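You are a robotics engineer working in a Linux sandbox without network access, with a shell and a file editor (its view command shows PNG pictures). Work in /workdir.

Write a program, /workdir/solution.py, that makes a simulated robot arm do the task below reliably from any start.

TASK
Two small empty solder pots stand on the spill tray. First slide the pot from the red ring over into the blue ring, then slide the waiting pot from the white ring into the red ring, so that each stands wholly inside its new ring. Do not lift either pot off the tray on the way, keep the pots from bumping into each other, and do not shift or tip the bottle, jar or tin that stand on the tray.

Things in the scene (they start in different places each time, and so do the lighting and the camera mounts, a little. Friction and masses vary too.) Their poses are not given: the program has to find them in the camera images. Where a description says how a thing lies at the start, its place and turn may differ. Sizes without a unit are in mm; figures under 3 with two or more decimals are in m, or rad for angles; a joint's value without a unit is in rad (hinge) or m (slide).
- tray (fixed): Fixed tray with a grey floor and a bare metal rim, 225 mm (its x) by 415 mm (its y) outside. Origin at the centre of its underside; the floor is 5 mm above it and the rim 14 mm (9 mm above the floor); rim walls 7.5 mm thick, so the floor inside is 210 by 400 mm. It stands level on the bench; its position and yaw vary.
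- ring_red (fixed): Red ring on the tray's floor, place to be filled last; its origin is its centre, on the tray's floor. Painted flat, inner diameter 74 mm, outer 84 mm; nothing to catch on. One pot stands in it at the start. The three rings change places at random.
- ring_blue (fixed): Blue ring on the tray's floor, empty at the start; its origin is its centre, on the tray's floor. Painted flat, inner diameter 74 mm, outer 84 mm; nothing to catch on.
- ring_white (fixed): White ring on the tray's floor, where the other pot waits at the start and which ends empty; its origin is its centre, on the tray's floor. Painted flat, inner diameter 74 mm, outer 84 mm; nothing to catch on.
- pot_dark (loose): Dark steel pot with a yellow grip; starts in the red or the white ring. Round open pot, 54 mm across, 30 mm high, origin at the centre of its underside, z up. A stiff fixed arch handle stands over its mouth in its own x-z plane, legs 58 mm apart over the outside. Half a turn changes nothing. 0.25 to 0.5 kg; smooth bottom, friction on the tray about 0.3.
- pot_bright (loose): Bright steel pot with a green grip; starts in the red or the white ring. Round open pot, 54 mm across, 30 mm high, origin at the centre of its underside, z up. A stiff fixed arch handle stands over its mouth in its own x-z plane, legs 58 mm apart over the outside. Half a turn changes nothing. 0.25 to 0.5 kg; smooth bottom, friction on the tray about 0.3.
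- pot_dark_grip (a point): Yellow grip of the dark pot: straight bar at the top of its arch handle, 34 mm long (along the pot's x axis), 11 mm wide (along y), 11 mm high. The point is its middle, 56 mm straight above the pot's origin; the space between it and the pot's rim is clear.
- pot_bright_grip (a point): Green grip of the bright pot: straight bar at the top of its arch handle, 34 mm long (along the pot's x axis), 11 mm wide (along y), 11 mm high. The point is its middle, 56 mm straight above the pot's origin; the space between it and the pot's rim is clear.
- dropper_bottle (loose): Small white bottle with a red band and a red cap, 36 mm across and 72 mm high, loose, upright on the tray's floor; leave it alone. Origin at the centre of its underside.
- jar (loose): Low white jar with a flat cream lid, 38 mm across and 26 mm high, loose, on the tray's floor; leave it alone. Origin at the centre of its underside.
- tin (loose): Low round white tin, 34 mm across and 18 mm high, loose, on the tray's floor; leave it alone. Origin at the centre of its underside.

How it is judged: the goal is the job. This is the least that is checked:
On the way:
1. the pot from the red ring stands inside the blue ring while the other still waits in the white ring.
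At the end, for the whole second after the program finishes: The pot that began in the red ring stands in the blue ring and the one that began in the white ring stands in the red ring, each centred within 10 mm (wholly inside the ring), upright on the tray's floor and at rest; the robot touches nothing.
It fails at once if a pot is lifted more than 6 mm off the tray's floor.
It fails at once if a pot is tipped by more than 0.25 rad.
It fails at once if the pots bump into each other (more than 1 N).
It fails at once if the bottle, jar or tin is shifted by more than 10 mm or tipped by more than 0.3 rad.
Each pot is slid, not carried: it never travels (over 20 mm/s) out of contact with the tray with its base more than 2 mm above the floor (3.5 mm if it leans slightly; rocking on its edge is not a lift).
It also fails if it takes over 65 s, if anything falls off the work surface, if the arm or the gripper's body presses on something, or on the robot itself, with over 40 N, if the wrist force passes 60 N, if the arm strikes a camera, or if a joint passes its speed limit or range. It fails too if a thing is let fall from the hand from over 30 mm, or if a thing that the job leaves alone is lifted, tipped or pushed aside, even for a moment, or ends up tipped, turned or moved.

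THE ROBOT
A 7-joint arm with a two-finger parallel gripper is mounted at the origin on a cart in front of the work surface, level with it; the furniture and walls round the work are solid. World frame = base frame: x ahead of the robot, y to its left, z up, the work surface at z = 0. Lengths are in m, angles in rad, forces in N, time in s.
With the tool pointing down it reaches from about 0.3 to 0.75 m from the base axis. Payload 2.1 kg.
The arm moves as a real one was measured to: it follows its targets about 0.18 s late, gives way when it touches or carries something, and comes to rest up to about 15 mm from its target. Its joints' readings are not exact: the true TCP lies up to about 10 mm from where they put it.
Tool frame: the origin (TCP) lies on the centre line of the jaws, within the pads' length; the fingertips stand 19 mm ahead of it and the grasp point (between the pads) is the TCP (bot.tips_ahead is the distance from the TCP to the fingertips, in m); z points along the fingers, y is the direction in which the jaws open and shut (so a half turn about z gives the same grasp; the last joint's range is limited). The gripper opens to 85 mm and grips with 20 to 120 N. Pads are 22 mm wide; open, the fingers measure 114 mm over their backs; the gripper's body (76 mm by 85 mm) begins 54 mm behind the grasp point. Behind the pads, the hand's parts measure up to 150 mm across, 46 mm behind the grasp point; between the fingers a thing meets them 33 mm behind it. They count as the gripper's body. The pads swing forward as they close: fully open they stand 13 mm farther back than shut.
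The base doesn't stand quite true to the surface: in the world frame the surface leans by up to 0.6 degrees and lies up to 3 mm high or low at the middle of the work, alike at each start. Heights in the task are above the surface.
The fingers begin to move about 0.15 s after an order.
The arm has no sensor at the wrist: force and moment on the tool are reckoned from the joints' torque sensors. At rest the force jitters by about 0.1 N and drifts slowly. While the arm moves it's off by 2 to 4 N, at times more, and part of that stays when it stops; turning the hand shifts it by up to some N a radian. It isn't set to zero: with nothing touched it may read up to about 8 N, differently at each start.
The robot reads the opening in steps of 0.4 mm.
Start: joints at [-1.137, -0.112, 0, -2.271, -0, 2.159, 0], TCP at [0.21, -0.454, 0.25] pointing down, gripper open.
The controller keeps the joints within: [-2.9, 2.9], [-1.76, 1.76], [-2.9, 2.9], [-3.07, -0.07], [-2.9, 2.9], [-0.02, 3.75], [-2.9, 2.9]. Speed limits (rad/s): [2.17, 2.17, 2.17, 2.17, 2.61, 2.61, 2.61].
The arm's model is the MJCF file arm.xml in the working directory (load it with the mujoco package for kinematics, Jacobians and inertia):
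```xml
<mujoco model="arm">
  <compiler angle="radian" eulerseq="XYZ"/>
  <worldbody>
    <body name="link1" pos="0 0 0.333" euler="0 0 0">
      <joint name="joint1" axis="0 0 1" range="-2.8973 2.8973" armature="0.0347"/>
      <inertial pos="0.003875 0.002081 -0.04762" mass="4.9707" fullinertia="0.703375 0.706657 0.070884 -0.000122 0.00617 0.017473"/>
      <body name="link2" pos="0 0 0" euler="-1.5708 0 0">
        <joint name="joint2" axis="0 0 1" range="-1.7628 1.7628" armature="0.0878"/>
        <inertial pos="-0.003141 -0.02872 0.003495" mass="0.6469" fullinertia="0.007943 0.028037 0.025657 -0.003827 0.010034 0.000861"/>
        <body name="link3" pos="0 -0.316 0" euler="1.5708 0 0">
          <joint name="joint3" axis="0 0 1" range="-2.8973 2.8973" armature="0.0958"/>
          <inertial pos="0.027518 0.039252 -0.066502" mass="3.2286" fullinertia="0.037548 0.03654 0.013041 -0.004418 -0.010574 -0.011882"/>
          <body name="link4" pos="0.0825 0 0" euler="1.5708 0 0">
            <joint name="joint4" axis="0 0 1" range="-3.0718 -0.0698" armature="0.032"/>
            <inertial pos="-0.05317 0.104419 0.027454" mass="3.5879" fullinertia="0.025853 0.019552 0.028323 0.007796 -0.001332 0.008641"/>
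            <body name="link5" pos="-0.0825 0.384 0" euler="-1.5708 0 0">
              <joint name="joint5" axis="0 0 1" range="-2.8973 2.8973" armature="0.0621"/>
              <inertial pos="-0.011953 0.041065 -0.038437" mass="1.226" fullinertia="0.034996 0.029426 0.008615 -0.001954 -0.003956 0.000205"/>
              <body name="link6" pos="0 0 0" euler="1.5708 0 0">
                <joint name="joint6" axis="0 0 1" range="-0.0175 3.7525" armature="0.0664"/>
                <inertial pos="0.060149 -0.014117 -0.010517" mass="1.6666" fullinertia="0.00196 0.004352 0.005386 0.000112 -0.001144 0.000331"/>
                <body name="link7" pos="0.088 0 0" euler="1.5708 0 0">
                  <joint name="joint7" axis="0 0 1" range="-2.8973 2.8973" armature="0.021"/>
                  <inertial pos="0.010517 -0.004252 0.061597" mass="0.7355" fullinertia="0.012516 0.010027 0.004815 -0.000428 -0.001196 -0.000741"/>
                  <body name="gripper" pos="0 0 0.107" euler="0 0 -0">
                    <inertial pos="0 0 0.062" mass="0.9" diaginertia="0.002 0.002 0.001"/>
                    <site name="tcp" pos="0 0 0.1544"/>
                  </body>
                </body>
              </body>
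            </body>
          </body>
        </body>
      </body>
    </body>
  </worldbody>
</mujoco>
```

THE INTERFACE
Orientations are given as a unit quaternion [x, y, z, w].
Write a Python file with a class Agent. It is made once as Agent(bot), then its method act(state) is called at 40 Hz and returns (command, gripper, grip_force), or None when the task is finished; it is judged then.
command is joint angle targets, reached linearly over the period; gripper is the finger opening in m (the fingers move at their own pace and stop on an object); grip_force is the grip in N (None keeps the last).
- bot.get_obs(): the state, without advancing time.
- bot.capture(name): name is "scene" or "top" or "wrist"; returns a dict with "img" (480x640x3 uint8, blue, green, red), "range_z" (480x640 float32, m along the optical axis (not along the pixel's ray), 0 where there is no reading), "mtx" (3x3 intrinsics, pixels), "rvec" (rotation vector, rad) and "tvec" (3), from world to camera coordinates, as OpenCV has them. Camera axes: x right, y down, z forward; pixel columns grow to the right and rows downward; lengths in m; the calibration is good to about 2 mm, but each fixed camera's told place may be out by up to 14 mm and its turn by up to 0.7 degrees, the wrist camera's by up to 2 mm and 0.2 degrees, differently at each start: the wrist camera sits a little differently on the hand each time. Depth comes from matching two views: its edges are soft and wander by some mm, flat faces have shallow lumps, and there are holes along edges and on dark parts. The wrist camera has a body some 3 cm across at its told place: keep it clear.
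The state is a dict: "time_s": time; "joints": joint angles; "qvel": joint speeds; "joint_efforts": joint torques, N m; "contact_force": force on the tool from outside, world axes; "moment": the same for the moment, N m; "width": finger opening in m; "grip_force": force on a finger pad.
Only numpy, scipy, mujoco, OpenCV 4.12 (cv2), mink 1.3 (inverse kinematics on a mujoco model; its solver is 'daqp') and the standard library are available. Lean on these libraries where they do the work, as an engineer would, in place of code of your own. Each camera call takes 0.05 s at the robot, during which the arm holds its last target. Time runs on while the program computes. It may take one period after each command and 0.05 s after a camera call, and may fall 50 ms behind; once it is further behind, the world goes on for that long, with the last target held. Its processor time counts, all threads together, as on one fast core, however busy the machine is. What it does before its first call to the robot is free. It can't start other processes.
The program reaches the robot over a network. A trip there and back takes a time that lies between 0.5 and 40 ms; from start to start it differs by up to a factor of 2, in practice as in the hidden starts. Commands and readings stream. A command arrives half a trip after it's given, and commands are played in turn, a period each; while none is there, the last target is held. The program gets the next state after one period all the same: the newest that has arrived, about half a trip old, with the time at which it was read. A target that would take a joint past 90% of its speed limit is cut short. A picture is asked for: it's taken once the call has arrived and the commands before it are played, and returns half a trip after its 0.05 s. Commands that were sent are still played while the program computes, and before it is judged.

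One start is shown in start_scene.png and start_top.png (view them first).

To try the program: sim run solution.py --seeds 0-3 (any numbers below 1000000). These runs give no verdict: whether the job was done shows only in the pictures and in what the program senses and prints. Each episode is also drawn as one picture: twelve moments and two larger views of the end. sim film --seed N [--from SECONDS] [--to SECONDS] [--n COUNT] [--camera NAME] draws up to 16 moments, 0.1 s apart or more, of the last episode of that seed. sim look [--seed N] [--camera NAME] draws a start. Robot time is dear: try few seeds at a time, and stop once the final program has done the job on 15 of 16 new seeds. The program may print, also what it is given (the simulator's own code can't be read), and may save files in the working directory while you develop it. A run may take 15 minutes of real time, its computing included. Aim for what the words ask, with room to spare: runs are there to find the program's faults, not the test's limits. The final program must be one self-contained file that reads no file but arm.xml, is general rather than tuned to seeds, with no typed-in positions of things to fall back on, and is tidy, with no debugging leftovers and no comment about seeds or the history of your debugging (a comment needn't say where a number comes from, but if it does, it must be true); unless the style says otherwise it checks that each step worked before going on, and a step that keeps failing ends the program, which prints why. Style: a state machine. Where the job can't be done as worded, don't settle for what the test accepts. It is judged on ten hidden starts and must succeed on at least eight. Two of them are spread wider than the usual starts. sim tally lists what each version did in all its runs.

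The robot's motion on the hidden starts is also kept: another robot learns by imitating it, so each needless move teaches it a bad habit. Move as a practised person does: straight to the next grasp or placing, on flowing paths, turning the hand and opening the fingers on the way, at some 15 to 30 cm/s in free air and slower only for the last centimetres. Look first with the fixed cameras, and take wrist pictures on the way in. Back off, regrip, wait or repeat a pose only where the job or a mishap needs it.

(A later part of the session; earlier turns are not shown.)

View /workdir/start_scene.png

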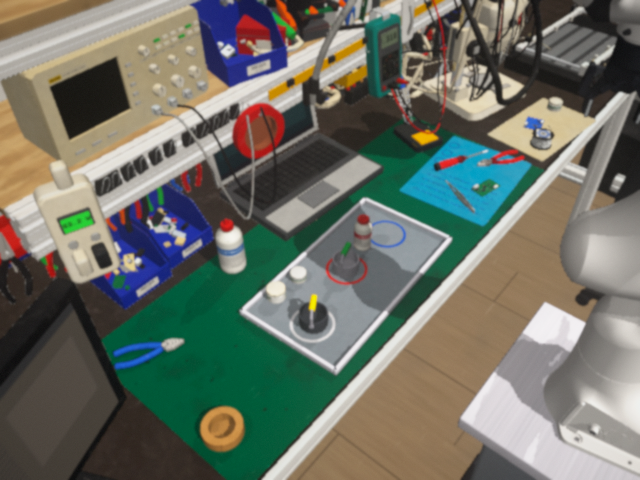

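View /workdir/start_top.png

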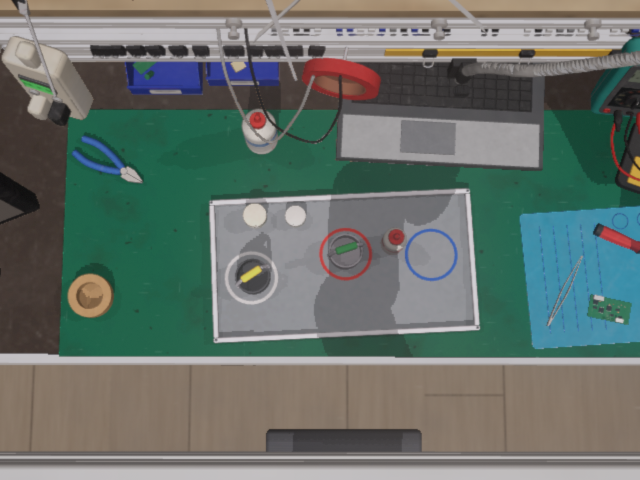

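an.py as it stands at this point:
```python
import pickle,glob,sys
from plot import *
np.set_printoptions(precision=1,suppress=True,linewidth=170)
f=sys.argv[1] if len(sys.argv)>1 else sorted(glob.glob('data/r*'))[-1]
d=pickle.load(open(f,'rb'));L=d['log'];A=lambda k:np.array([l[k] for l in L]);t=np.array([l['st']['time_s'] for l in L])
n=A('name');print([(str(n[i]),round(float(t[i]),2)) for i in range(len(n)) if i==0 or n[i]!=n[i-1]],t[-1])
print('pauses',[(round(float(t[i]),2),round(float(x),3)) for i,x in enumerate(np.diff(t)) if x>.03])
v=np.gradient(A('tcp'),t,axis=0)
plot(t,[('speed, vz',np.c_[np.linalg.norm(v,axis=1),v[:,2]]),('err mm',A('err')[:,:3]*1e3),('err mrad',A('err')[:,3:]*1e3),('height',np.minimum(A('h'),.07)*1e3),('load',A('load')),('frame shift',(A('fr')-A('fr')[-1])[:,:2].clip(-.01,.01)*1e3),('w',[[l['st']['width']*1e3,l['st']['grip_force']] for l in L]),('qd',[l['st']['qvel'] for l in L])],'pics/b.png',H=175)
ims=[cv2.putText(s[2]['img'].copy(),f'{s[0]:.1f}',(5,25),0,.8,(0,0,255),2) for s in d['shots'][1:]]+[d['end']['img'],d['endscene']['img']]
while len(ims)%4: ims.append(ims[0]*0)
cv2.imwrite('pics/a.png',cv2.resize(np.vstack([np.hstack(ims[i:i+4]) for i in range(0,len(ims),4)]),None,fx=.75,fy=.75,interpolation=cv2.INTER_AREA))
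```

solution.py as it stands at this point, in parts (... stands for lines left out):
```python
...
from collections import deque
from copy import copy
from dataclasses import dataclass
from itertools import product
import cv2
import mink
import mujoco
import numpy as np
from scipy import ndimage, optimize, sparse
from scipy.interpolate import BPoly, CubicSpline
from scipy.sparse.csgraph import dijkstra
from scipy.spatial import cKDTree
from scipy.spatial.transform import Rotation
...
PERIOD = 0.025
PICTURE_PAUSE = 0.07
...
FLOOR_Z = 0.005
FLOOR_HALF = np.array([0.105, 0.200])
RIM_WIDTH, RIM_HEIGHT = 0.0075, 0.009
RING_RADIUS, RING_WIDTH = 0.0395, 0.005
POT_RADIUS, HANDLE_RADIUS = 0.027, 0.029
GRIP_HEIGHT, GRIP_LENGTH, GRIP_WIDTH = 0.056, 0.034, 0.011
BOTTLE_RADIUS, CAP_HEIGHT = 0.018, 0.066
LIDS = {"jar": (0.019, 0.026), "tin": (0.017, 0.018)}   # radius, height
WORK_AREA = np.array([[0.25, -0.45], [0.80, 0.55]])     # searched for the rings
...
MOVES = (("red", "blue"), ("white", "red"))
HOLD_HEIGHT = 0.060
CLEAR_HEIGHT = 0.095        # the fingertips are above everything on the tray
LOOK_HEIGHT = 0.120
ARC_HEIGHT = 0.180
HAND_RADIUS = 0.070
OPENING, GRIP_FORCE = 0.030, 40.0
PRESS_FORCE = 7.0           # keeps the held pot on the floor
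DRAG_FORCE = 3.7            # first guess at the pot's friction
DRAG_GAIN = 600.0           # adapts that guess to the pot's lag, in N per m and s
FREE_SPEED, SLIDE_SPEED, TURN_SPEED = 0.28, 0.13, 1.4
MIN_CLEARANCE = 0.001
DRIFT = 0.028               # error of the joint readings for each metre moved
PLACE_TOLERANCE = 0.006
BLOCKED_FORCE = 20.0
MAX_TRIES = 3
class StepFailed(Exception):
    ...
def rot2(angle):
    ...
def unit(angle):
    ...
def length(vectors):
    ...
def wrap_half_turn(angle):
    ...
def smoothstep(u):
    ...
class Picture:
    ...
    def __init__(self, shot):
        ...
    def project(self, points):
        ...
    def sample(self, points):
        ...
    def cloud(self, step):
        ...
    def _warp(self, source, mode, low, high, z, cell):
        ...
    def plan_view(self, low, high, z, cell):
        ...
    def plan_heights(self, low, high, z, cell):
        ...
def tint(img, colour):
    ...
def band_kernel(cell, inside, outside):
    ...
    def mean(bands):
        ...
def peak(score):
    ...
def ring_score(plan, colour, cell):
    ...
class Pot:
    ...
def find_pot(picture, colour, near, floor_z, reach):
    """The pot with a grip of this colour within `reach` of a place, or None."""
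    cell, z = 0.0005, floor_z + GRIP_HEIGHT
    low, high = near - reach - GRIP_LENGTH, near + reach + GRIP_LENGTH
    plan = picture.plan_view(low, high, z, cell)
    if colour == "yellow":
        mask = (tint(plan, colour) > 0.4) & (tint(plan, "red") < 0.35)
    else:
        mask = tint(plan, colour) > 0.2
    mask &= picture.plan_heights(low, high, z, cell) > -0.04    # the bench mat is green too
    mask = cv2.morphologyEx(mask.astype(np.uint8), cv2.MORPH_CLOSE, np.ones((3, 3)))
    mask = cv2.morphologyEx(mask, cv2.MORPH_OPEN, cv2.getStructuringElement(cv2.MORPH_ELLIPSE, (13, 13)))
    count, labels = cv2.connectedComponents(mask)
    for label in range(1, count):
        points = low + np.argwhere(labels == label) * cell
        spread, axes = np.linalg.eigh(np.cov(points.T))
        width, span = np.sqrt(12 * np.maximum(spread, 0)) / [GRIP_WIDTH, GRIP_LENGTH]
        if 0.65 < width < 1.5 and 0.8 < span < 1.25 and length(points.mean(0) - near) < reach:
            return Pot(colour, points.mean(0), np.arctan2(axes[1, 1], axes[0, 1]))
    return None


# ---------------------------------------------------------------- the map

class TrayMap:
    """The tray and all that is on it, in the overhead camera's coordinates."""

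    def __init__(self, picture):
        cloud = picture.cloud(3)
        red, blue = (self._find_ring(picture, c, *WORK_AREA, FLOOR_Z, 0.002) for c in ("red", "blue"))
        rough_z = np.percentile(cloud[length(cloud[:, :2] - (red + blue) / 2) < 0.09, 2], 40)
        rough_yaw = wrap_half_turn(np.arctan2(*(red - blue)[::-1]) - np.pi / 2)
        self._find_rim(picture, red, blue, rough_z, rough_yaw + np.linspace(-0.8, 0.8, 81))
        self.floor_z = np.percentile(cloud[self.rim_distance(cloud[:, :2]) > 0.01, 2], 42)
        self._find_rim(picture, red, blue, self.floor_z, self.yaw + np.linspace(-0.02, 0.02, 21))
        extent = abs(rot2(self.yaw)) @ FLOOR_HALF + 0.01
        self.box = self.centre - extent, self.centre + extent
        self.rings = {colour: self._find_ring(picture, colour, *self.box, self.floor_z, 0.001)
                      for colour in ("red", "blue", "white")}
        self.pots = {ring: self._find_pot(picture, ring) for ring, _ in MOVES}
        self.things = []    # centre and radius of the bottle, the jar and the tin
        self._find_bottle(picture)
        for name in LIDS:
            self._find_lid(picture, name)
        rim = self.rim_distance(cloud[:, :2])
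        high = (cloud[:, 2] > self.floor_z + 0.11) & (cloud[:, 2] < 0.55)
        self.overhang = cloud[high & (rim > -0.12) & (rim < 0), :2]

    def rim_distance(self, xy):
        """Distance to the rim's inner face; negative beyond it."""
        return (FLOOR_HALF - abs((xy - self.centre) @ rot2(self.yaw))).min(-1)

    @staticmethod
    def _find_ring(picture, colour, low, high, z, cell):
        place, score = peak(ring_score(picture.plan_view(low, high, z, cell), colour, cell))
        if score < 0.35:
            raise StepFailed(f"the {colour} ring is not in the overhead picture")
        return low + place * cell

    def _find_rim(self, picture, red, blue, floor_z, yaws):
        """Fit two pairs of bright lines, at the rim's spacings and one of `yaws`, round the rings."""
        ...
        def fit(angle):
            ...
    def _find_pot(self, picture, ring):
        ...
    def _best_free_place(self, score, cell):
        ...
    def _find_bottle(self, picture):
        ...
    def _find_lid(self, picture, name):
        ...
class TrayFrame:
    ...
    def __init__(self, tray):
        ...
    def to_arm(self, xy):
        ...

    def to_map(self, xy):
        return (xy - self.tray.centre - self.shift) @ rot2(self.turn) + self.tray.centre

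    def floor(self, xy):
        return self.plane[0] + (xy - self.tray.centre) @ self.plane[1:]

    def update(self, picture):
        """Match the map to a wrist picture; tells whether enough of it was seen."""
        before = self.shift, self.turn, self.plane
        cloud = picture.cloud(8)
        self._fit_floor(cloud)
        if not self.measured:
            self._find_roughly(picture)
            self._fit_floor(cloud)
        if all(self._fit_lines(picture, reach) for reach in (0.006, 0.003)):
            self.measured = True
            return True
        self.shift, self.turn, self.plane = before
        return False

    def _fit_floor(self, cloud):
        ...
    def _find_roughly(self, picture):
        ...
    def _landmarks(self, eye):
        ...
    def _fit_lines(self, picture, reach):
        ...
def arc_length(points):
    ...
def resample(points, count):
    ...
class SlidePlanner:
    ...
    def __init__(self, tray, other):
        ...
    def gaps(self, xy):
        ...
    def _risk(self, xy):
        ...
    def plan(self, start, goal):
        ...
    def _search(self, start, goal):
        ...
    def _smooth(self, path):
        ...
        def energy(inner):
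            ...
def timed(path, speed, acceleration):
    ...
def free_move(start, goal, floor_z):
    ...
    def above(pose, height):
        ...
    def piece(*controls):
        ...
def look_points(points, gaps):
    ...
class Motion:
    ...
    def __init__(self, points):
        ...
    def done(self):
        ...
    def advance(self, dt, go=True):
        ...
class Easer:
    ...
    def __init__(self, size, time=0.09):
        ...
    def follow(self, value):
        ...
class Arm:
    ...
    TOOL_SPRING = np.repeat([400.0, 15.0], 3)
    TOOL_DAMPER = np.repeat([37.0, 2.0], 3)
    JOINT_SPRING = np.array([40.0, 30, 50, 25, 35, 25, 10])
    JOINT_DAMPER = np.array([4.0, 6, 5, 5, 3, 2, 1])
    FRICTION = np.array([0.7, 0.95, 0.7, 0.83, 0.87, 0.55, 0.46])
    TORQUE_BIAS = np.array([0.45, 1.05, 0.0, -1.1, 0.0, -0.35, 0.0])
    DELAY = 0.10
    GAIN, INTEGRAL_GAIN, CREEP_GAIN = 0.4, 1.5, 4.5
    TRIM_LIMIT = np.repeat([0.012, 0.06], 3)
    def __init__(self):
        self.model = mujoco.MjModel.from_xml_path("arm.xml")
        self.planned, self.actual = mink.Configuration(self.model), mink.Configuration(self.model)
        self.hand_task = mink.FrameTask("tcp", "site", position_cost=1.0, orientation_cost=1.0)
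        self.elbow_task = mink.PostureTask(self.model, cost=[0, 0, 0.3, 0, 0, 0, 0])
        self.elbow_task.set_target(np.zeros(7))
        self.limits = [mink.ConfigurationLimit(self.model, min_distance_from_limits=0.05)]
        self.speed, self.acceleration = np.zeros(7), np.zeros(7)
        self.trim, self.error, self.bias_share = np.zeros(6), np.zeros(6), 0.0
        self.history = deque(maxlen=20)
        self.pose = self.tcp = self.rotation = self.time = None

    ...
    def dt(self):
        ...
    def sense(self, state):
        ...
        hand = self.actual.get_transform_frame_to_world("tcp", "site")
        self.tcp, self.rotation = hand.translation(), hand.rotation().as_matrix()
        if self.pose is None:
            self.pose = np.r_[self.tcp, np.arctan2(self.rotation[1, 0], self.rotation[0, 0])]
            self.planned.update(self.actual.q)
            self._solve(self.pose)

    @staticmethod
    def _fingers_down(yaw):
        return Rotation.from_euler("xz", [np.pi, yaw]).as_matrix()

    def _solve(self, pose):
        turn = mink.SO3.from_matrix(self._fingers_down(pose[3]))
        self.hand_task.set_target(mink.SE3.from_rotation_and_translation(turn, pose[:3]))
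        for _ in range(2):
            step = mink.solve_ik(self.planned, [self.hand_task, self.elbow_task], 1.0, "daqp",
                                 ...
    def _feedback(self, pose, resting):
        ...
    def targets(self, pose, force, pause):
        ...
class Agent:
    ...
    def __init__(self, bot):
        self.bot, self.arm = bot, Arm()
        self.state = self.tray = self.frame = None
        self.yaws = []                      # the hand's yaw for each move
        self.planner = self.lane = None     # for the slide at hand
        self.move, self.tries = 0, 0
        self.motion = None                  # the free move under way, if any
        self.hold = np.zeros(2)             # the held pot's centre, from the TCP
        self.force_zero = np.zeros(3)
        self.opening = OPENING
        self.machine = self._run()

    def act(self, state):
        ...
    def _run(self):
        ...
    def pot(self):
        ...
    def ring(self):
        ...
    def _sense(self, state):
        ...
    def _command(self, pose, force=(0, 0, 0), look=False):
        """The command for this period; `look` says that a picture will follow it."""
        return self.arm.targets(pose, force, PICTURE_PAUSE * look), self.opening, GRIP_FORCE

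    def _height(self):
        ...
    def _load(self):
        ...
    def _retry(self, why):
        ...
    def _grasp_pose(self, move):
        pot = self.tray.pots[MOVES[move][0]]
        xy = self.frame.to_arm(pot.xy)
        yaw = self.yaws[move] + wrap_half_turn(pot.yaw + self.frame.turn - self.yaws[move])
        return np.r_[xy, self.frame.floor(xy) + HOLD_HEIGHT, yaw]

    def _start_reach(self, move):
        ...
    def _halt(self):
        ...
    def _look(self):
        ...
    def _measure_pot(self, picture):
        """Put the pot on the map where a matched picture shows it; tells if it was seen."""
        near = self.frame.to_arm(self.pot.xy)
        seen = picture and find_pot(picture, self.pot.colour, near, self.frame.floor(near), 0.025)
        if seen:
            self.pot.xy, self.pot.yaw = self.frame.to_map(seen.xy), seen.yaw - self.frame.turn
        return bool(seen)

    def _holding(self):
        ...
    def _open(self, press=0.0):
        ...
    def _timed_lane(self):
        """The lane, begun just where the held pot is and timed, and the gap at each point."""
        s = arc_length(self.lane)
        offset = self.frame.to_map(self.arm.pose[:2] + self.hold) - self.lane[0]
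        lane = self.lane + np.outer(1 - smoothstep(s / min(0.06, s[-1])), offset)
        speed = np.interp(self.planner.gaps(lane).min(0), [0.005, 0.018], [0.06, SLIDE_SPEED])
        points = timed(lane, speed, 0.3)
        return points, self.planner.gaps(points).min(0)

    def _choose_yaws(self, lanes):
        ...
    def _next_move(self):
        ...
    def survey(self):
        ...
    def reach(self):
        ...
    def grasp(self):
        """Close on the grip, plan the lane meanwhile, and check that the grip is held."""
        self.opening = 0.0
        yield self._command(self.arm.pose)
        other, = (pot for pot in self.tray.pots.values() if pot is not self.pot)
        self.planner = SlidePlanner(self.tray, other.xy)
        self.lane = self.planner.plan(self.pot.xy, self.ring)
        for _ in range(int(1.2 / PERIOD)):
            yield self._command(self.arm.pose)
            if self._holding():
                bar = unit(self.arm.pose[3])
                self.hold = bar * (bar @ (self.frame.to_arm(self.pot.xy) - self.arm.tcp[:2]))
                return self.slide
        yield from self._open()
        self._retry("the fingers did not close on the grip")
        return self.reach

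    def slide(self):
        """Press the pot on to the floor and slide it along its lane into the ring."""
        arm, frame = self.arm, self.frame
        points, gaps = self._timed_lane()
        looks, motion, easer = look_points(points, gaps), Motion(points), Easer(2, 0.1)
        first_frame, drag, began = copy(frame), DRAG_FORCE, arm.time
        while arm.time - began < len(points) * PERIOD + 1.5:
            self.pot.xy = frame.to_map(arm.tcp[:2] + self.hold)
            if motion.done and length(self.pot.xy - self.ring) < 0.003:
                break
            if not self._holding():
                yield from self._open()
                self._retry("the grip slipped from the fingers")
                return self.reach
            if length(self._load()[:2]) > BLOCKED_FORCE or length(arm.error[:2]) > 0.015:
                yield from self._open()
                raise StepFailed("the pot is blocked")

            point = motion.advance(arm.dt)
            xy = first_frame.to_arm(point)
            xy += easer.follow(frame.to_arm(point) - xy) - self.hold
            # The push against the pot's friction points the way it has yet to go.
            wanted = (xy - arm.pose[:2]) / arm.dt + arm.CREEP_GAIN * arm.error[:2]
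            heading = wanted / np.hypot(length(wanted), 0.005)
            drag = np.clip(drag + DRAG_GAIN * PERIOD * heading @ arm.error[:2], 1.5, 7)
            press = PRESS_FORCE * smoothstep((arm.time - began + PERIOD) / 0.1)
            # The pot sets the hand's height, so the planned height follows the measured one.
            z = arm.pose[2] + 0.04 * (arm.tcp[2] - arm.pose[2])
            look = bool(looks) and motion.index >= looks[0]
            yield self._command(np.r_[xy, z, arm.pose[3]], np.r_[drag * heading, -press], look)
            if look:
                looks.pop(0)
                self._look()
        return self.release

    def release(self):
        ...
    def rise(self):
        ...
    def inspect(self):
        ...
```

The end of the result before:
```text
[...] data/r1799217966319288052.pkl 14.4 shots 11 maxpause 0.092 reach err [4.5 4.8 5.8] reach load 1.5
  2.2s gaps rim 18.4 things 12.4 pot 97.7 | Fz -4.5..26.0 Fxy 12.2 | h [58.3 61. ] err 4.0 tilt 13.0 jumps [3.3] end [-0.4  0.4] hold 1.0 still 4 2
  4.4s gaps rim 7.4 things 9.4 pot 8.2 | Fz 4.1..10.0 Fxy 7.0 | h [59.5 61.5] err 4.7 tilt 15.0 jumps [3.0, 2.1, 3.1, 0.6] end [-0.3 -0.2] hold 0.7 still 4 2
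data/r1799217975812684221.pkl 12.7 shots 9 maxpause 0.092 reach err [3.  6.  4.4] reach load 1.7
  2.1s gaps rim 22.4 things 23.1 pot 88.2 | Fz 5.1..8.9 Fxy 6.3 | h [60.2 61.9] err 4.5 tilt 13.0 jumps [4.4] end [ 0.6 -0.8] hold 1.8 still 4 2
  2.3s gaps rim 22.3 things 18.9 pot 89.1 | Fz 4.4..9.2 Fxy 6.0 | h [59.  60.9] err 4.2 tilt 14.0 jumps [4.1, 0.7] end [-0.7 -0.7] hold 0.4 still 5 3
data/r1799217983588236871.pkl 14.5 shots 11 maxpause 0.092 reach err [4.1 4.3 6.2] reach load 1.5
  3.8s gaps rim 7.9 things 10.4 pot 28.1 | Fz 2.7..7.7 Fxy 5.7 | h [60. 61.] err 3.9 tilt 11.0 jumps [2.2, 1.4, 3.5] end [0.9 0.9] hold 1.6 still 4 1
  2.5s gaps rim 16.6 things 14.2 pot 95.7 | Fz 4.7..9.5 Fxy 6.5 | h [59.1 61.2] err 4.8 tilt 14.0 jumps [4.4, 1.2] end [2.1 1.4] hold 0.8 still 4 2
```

```bash
cd /workdir; python an.py data/r1799217897080559229.pkl; cp pics/b.png pics/c.png; python an.py data/r1799217966319288052.pkl
```

View /workdir/pics/b.png

View /workdir/pics/c.png

View /workdir/pics/a.png

```text
[('survey', 0.0), ('reach', 0.19), ('grasp', 3.37), ('slide', 3.67), ('release', 5.92), ('rise', 6.17), ('reach', 6.68), ('grasp', 8.84), ('slide', 9.14), ('release', 11.42), ('inspect', 11.67)] 12.4667
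pauses [(0.0, 0.192), (2.14, 0.092), (2.53, 0.083), (4.99, 0.092), (5.38, 0.083), (6.59, 0.092), (7.96, 0.083), (10.49, 0.092), (10.88, 0.083)]
[('survey', 0.0), ('reach', 0.16), ('grasp', 3.62), ('slide', 3.92), ('release', 6.16), ('rise', 6.41), ('reach', 6.92), ('grasp', 8.57), ('slide', 8.88), ('release', 13.33), ('inspect', 13.58)] 14.3833
pauses [(0.0, 0.158), (2.38, 0.083), (2.74, 0.083), (5.6, 0.083), (6.83, 0.083), (7.72, 0.083), (9.97, 0.083), (10.53, 0.092), (12.18, 0.092), (12.79, 0.092)]
```

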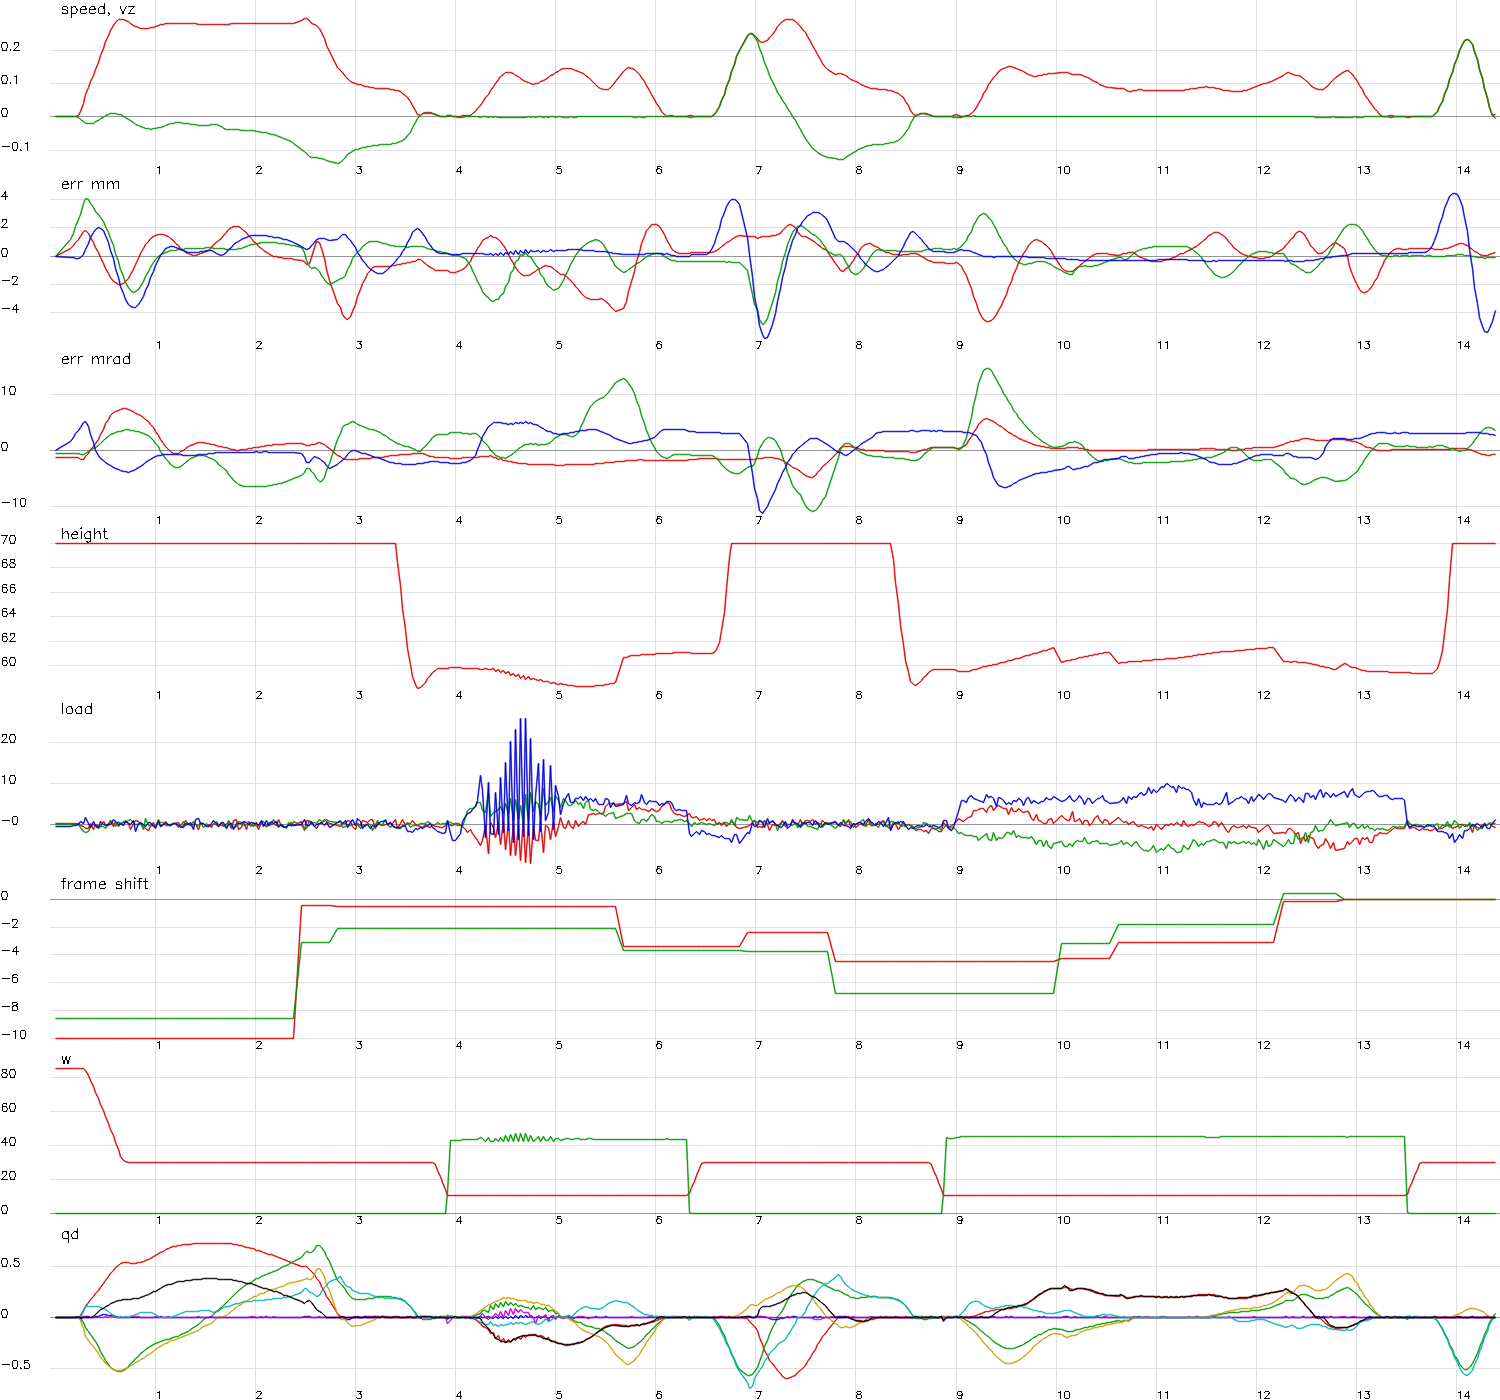

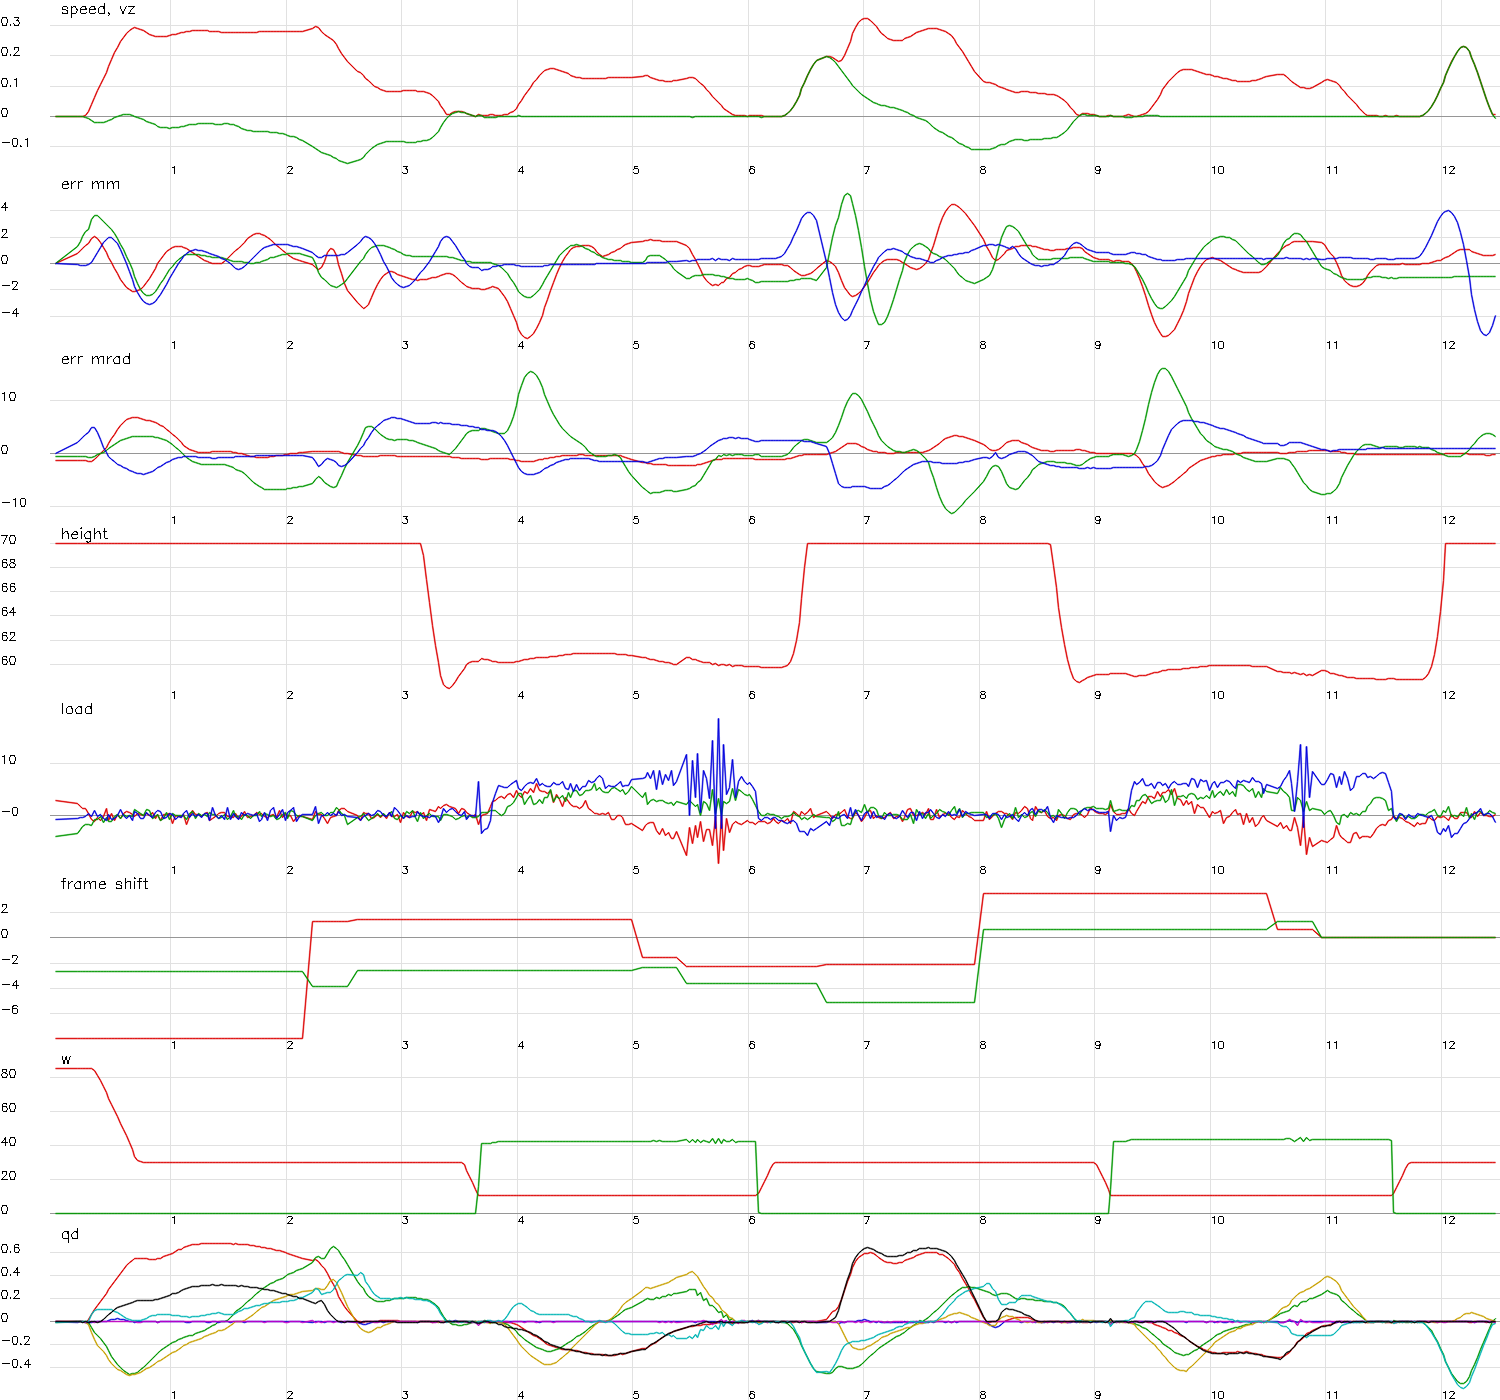

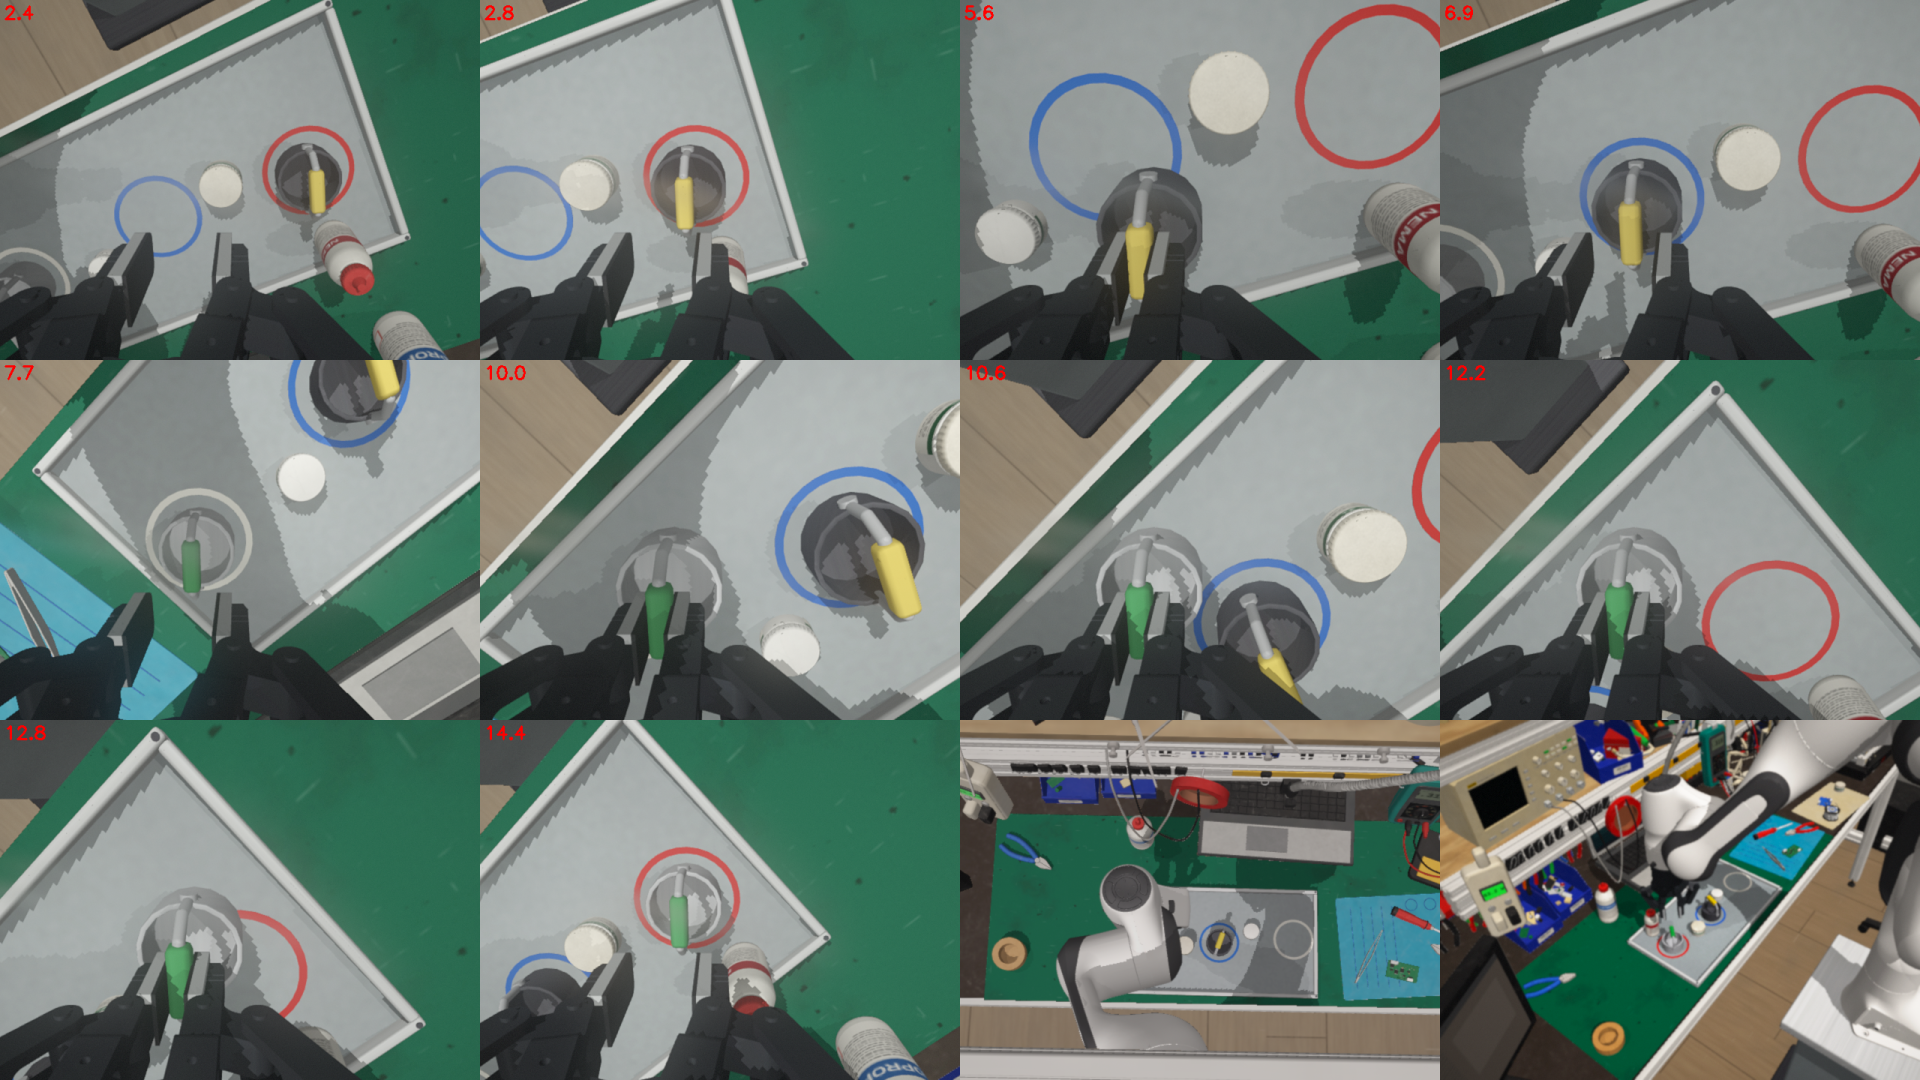

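```bash
cd /workdir; head -8 ed.py > ed5.py; cat >> ed5.py <<'E'
rep('''    def update(self, picture):''','''    def grip_over(self, xy):
        """Where the grip of a pot at this place on the map is for the arm."""
        return self.to_arm(xy) - GRIP_HEIGHT * self.plane[1:]

    def pot_under(self, xy):
        """The inverse of `grip_over`."""
        return self.to_map(xy + GRIP_HEIGHT * self.plane[1:])

    def update(self, picture):''')
rep("xy = self.frame.to_arm(pot.xy)","xy = self.frame.grip_over(pot.xy)")
rep("self.frame.to_arm(self.pot.xy)","self.frame.grip_over(self.pot.xy)")
rep("self.frame.to_map(seen.xy)","self.frame.pot_under(seen.xy)")
rep("self.frame.to_map(self.arm.pose","self.frame.pot_under(self.arm.pose")
rep("frame.to_map(arm.tcp","frame.pot_under(arm.tcp")
rep("frame.to_arm(point)","frame.grip_over(point)")
rep('''    @staticmethod
    def _fingers_down(yaw):
        return Rotation.from_euler("xz", [np.pi, yaw]).as_matrix()
''','''    def _fingers_down(self, yaw):
        lean = Rotation.from_rotvec([self.slope[1], -self.slope[0], 0])
        return (lean * Rotation.from_euler("xz", [np.pi, yaw])).as_matrix()
''')
rep('''        self.history = deque(maxlen=20)
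''','''        self.history = deque(maxlen=20)
        self.slope = np.zeros(2)    # of the surface to which the fingers are held square
''')
rep('''        return self.arm.targets(pose, force,''','''        # A pot held out of square with the floor rides on its edge and chatters.
        self.arm.slope = self.slope.follow(self.frame.plane[1:])
        return self.arm.targets(pose, force,''')
rep('''        self.force_zero = np.zeros(3)
''','''        self.slope = Easer(2, 0.15)
        self.force_zero = np.zeros(3)
''')
open('solution.py','w').write(s)
E
python ed5.py; cat solution.py wrap.txt > dev.py; sim run dev.py --seeds 101,106 | grep -v drawn; python summ.py 2
```

```text
seed 101: ran (13.98 s, 0.11 s of it while the program computed)
  peaks (forces smoothed over 0.04 s; joint_speed as a share of its limit): {'wrist_N': 15.2, 'joint_speed': 0.32}
  printed:
    The pot with the green grip stands in the blue ring, 3.2 mm off centre.
    The pot with the yellow grip stands in the red ring, 3.0 mm off centre.
    Done: both pots stand in their new rings.
    data/r1799218134125180472.pkl
seed 106: ran (15.99 s, 0.15 s of it while the program computed)
  peaks (forces smoothed over 0.04 s; joint_speed as a share of its limit): {'wrist_N': 14.32, 'joint_speed': 0.34}
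  printed:
    The pot with the yellow grip stands in the blue ring, 1.2 mm off centre.
    The pot with the green grip stands in the red ring, 2.4 mm off centre.
    Done: both pots stand in their new rings.
    data/r1799218140944389457.pkl
2 run
data/r1799218134125180472.pkl 12.5 shots 10 maxpause 0.092 reach err [4.9 5.6 4.3] reach load 1.8
  2.2s gaps rim 26.8 things 22.0 pot 91.2 | Fz -3.2..22.6 Fxy 9.8 | h [59.9 61. ] err 5.7 tilt 16.0 jumps [3.2, 1.3] end [-0.5  1.5] hold 1.8 still 4 1
  2.2s gaps rim 16.1 things 17.6 pot 96.9 | Fz 4.9..8.2 Fxy 6.4 | h [58.8 59.9] err 5.4 tilt 17.0 jumps [2.6, 1.3] end [-0.3  1.5] hold 0.8 still 4 2
data/r1799218140944389457.pkl 14.5 shots 11 maxpause 0.092 reach err [3.6 4.3 5.8] reach load 1.3
  2.2s gaps rim 18.3 things 13.2 pot 97.6 | Fz -3.4..30.5 Fxy 15.9 | h [58.5 61.2] err 4.3 tilt 14.0 jumps [3.0] end [0.3 0.6] hold 1.2 still 4 2
  4.4s gaps rim 7.3 things 9.0 pot 8.6 | Fz 4.1..9.5 Fxy 6.9 | h [59.3 61.3] err 5.0 tilt 15.0 jumps [3.0, 1.8, 2.5, 0.7] end [ 0.1 -0.4] hold 0.2 still 4 2
```

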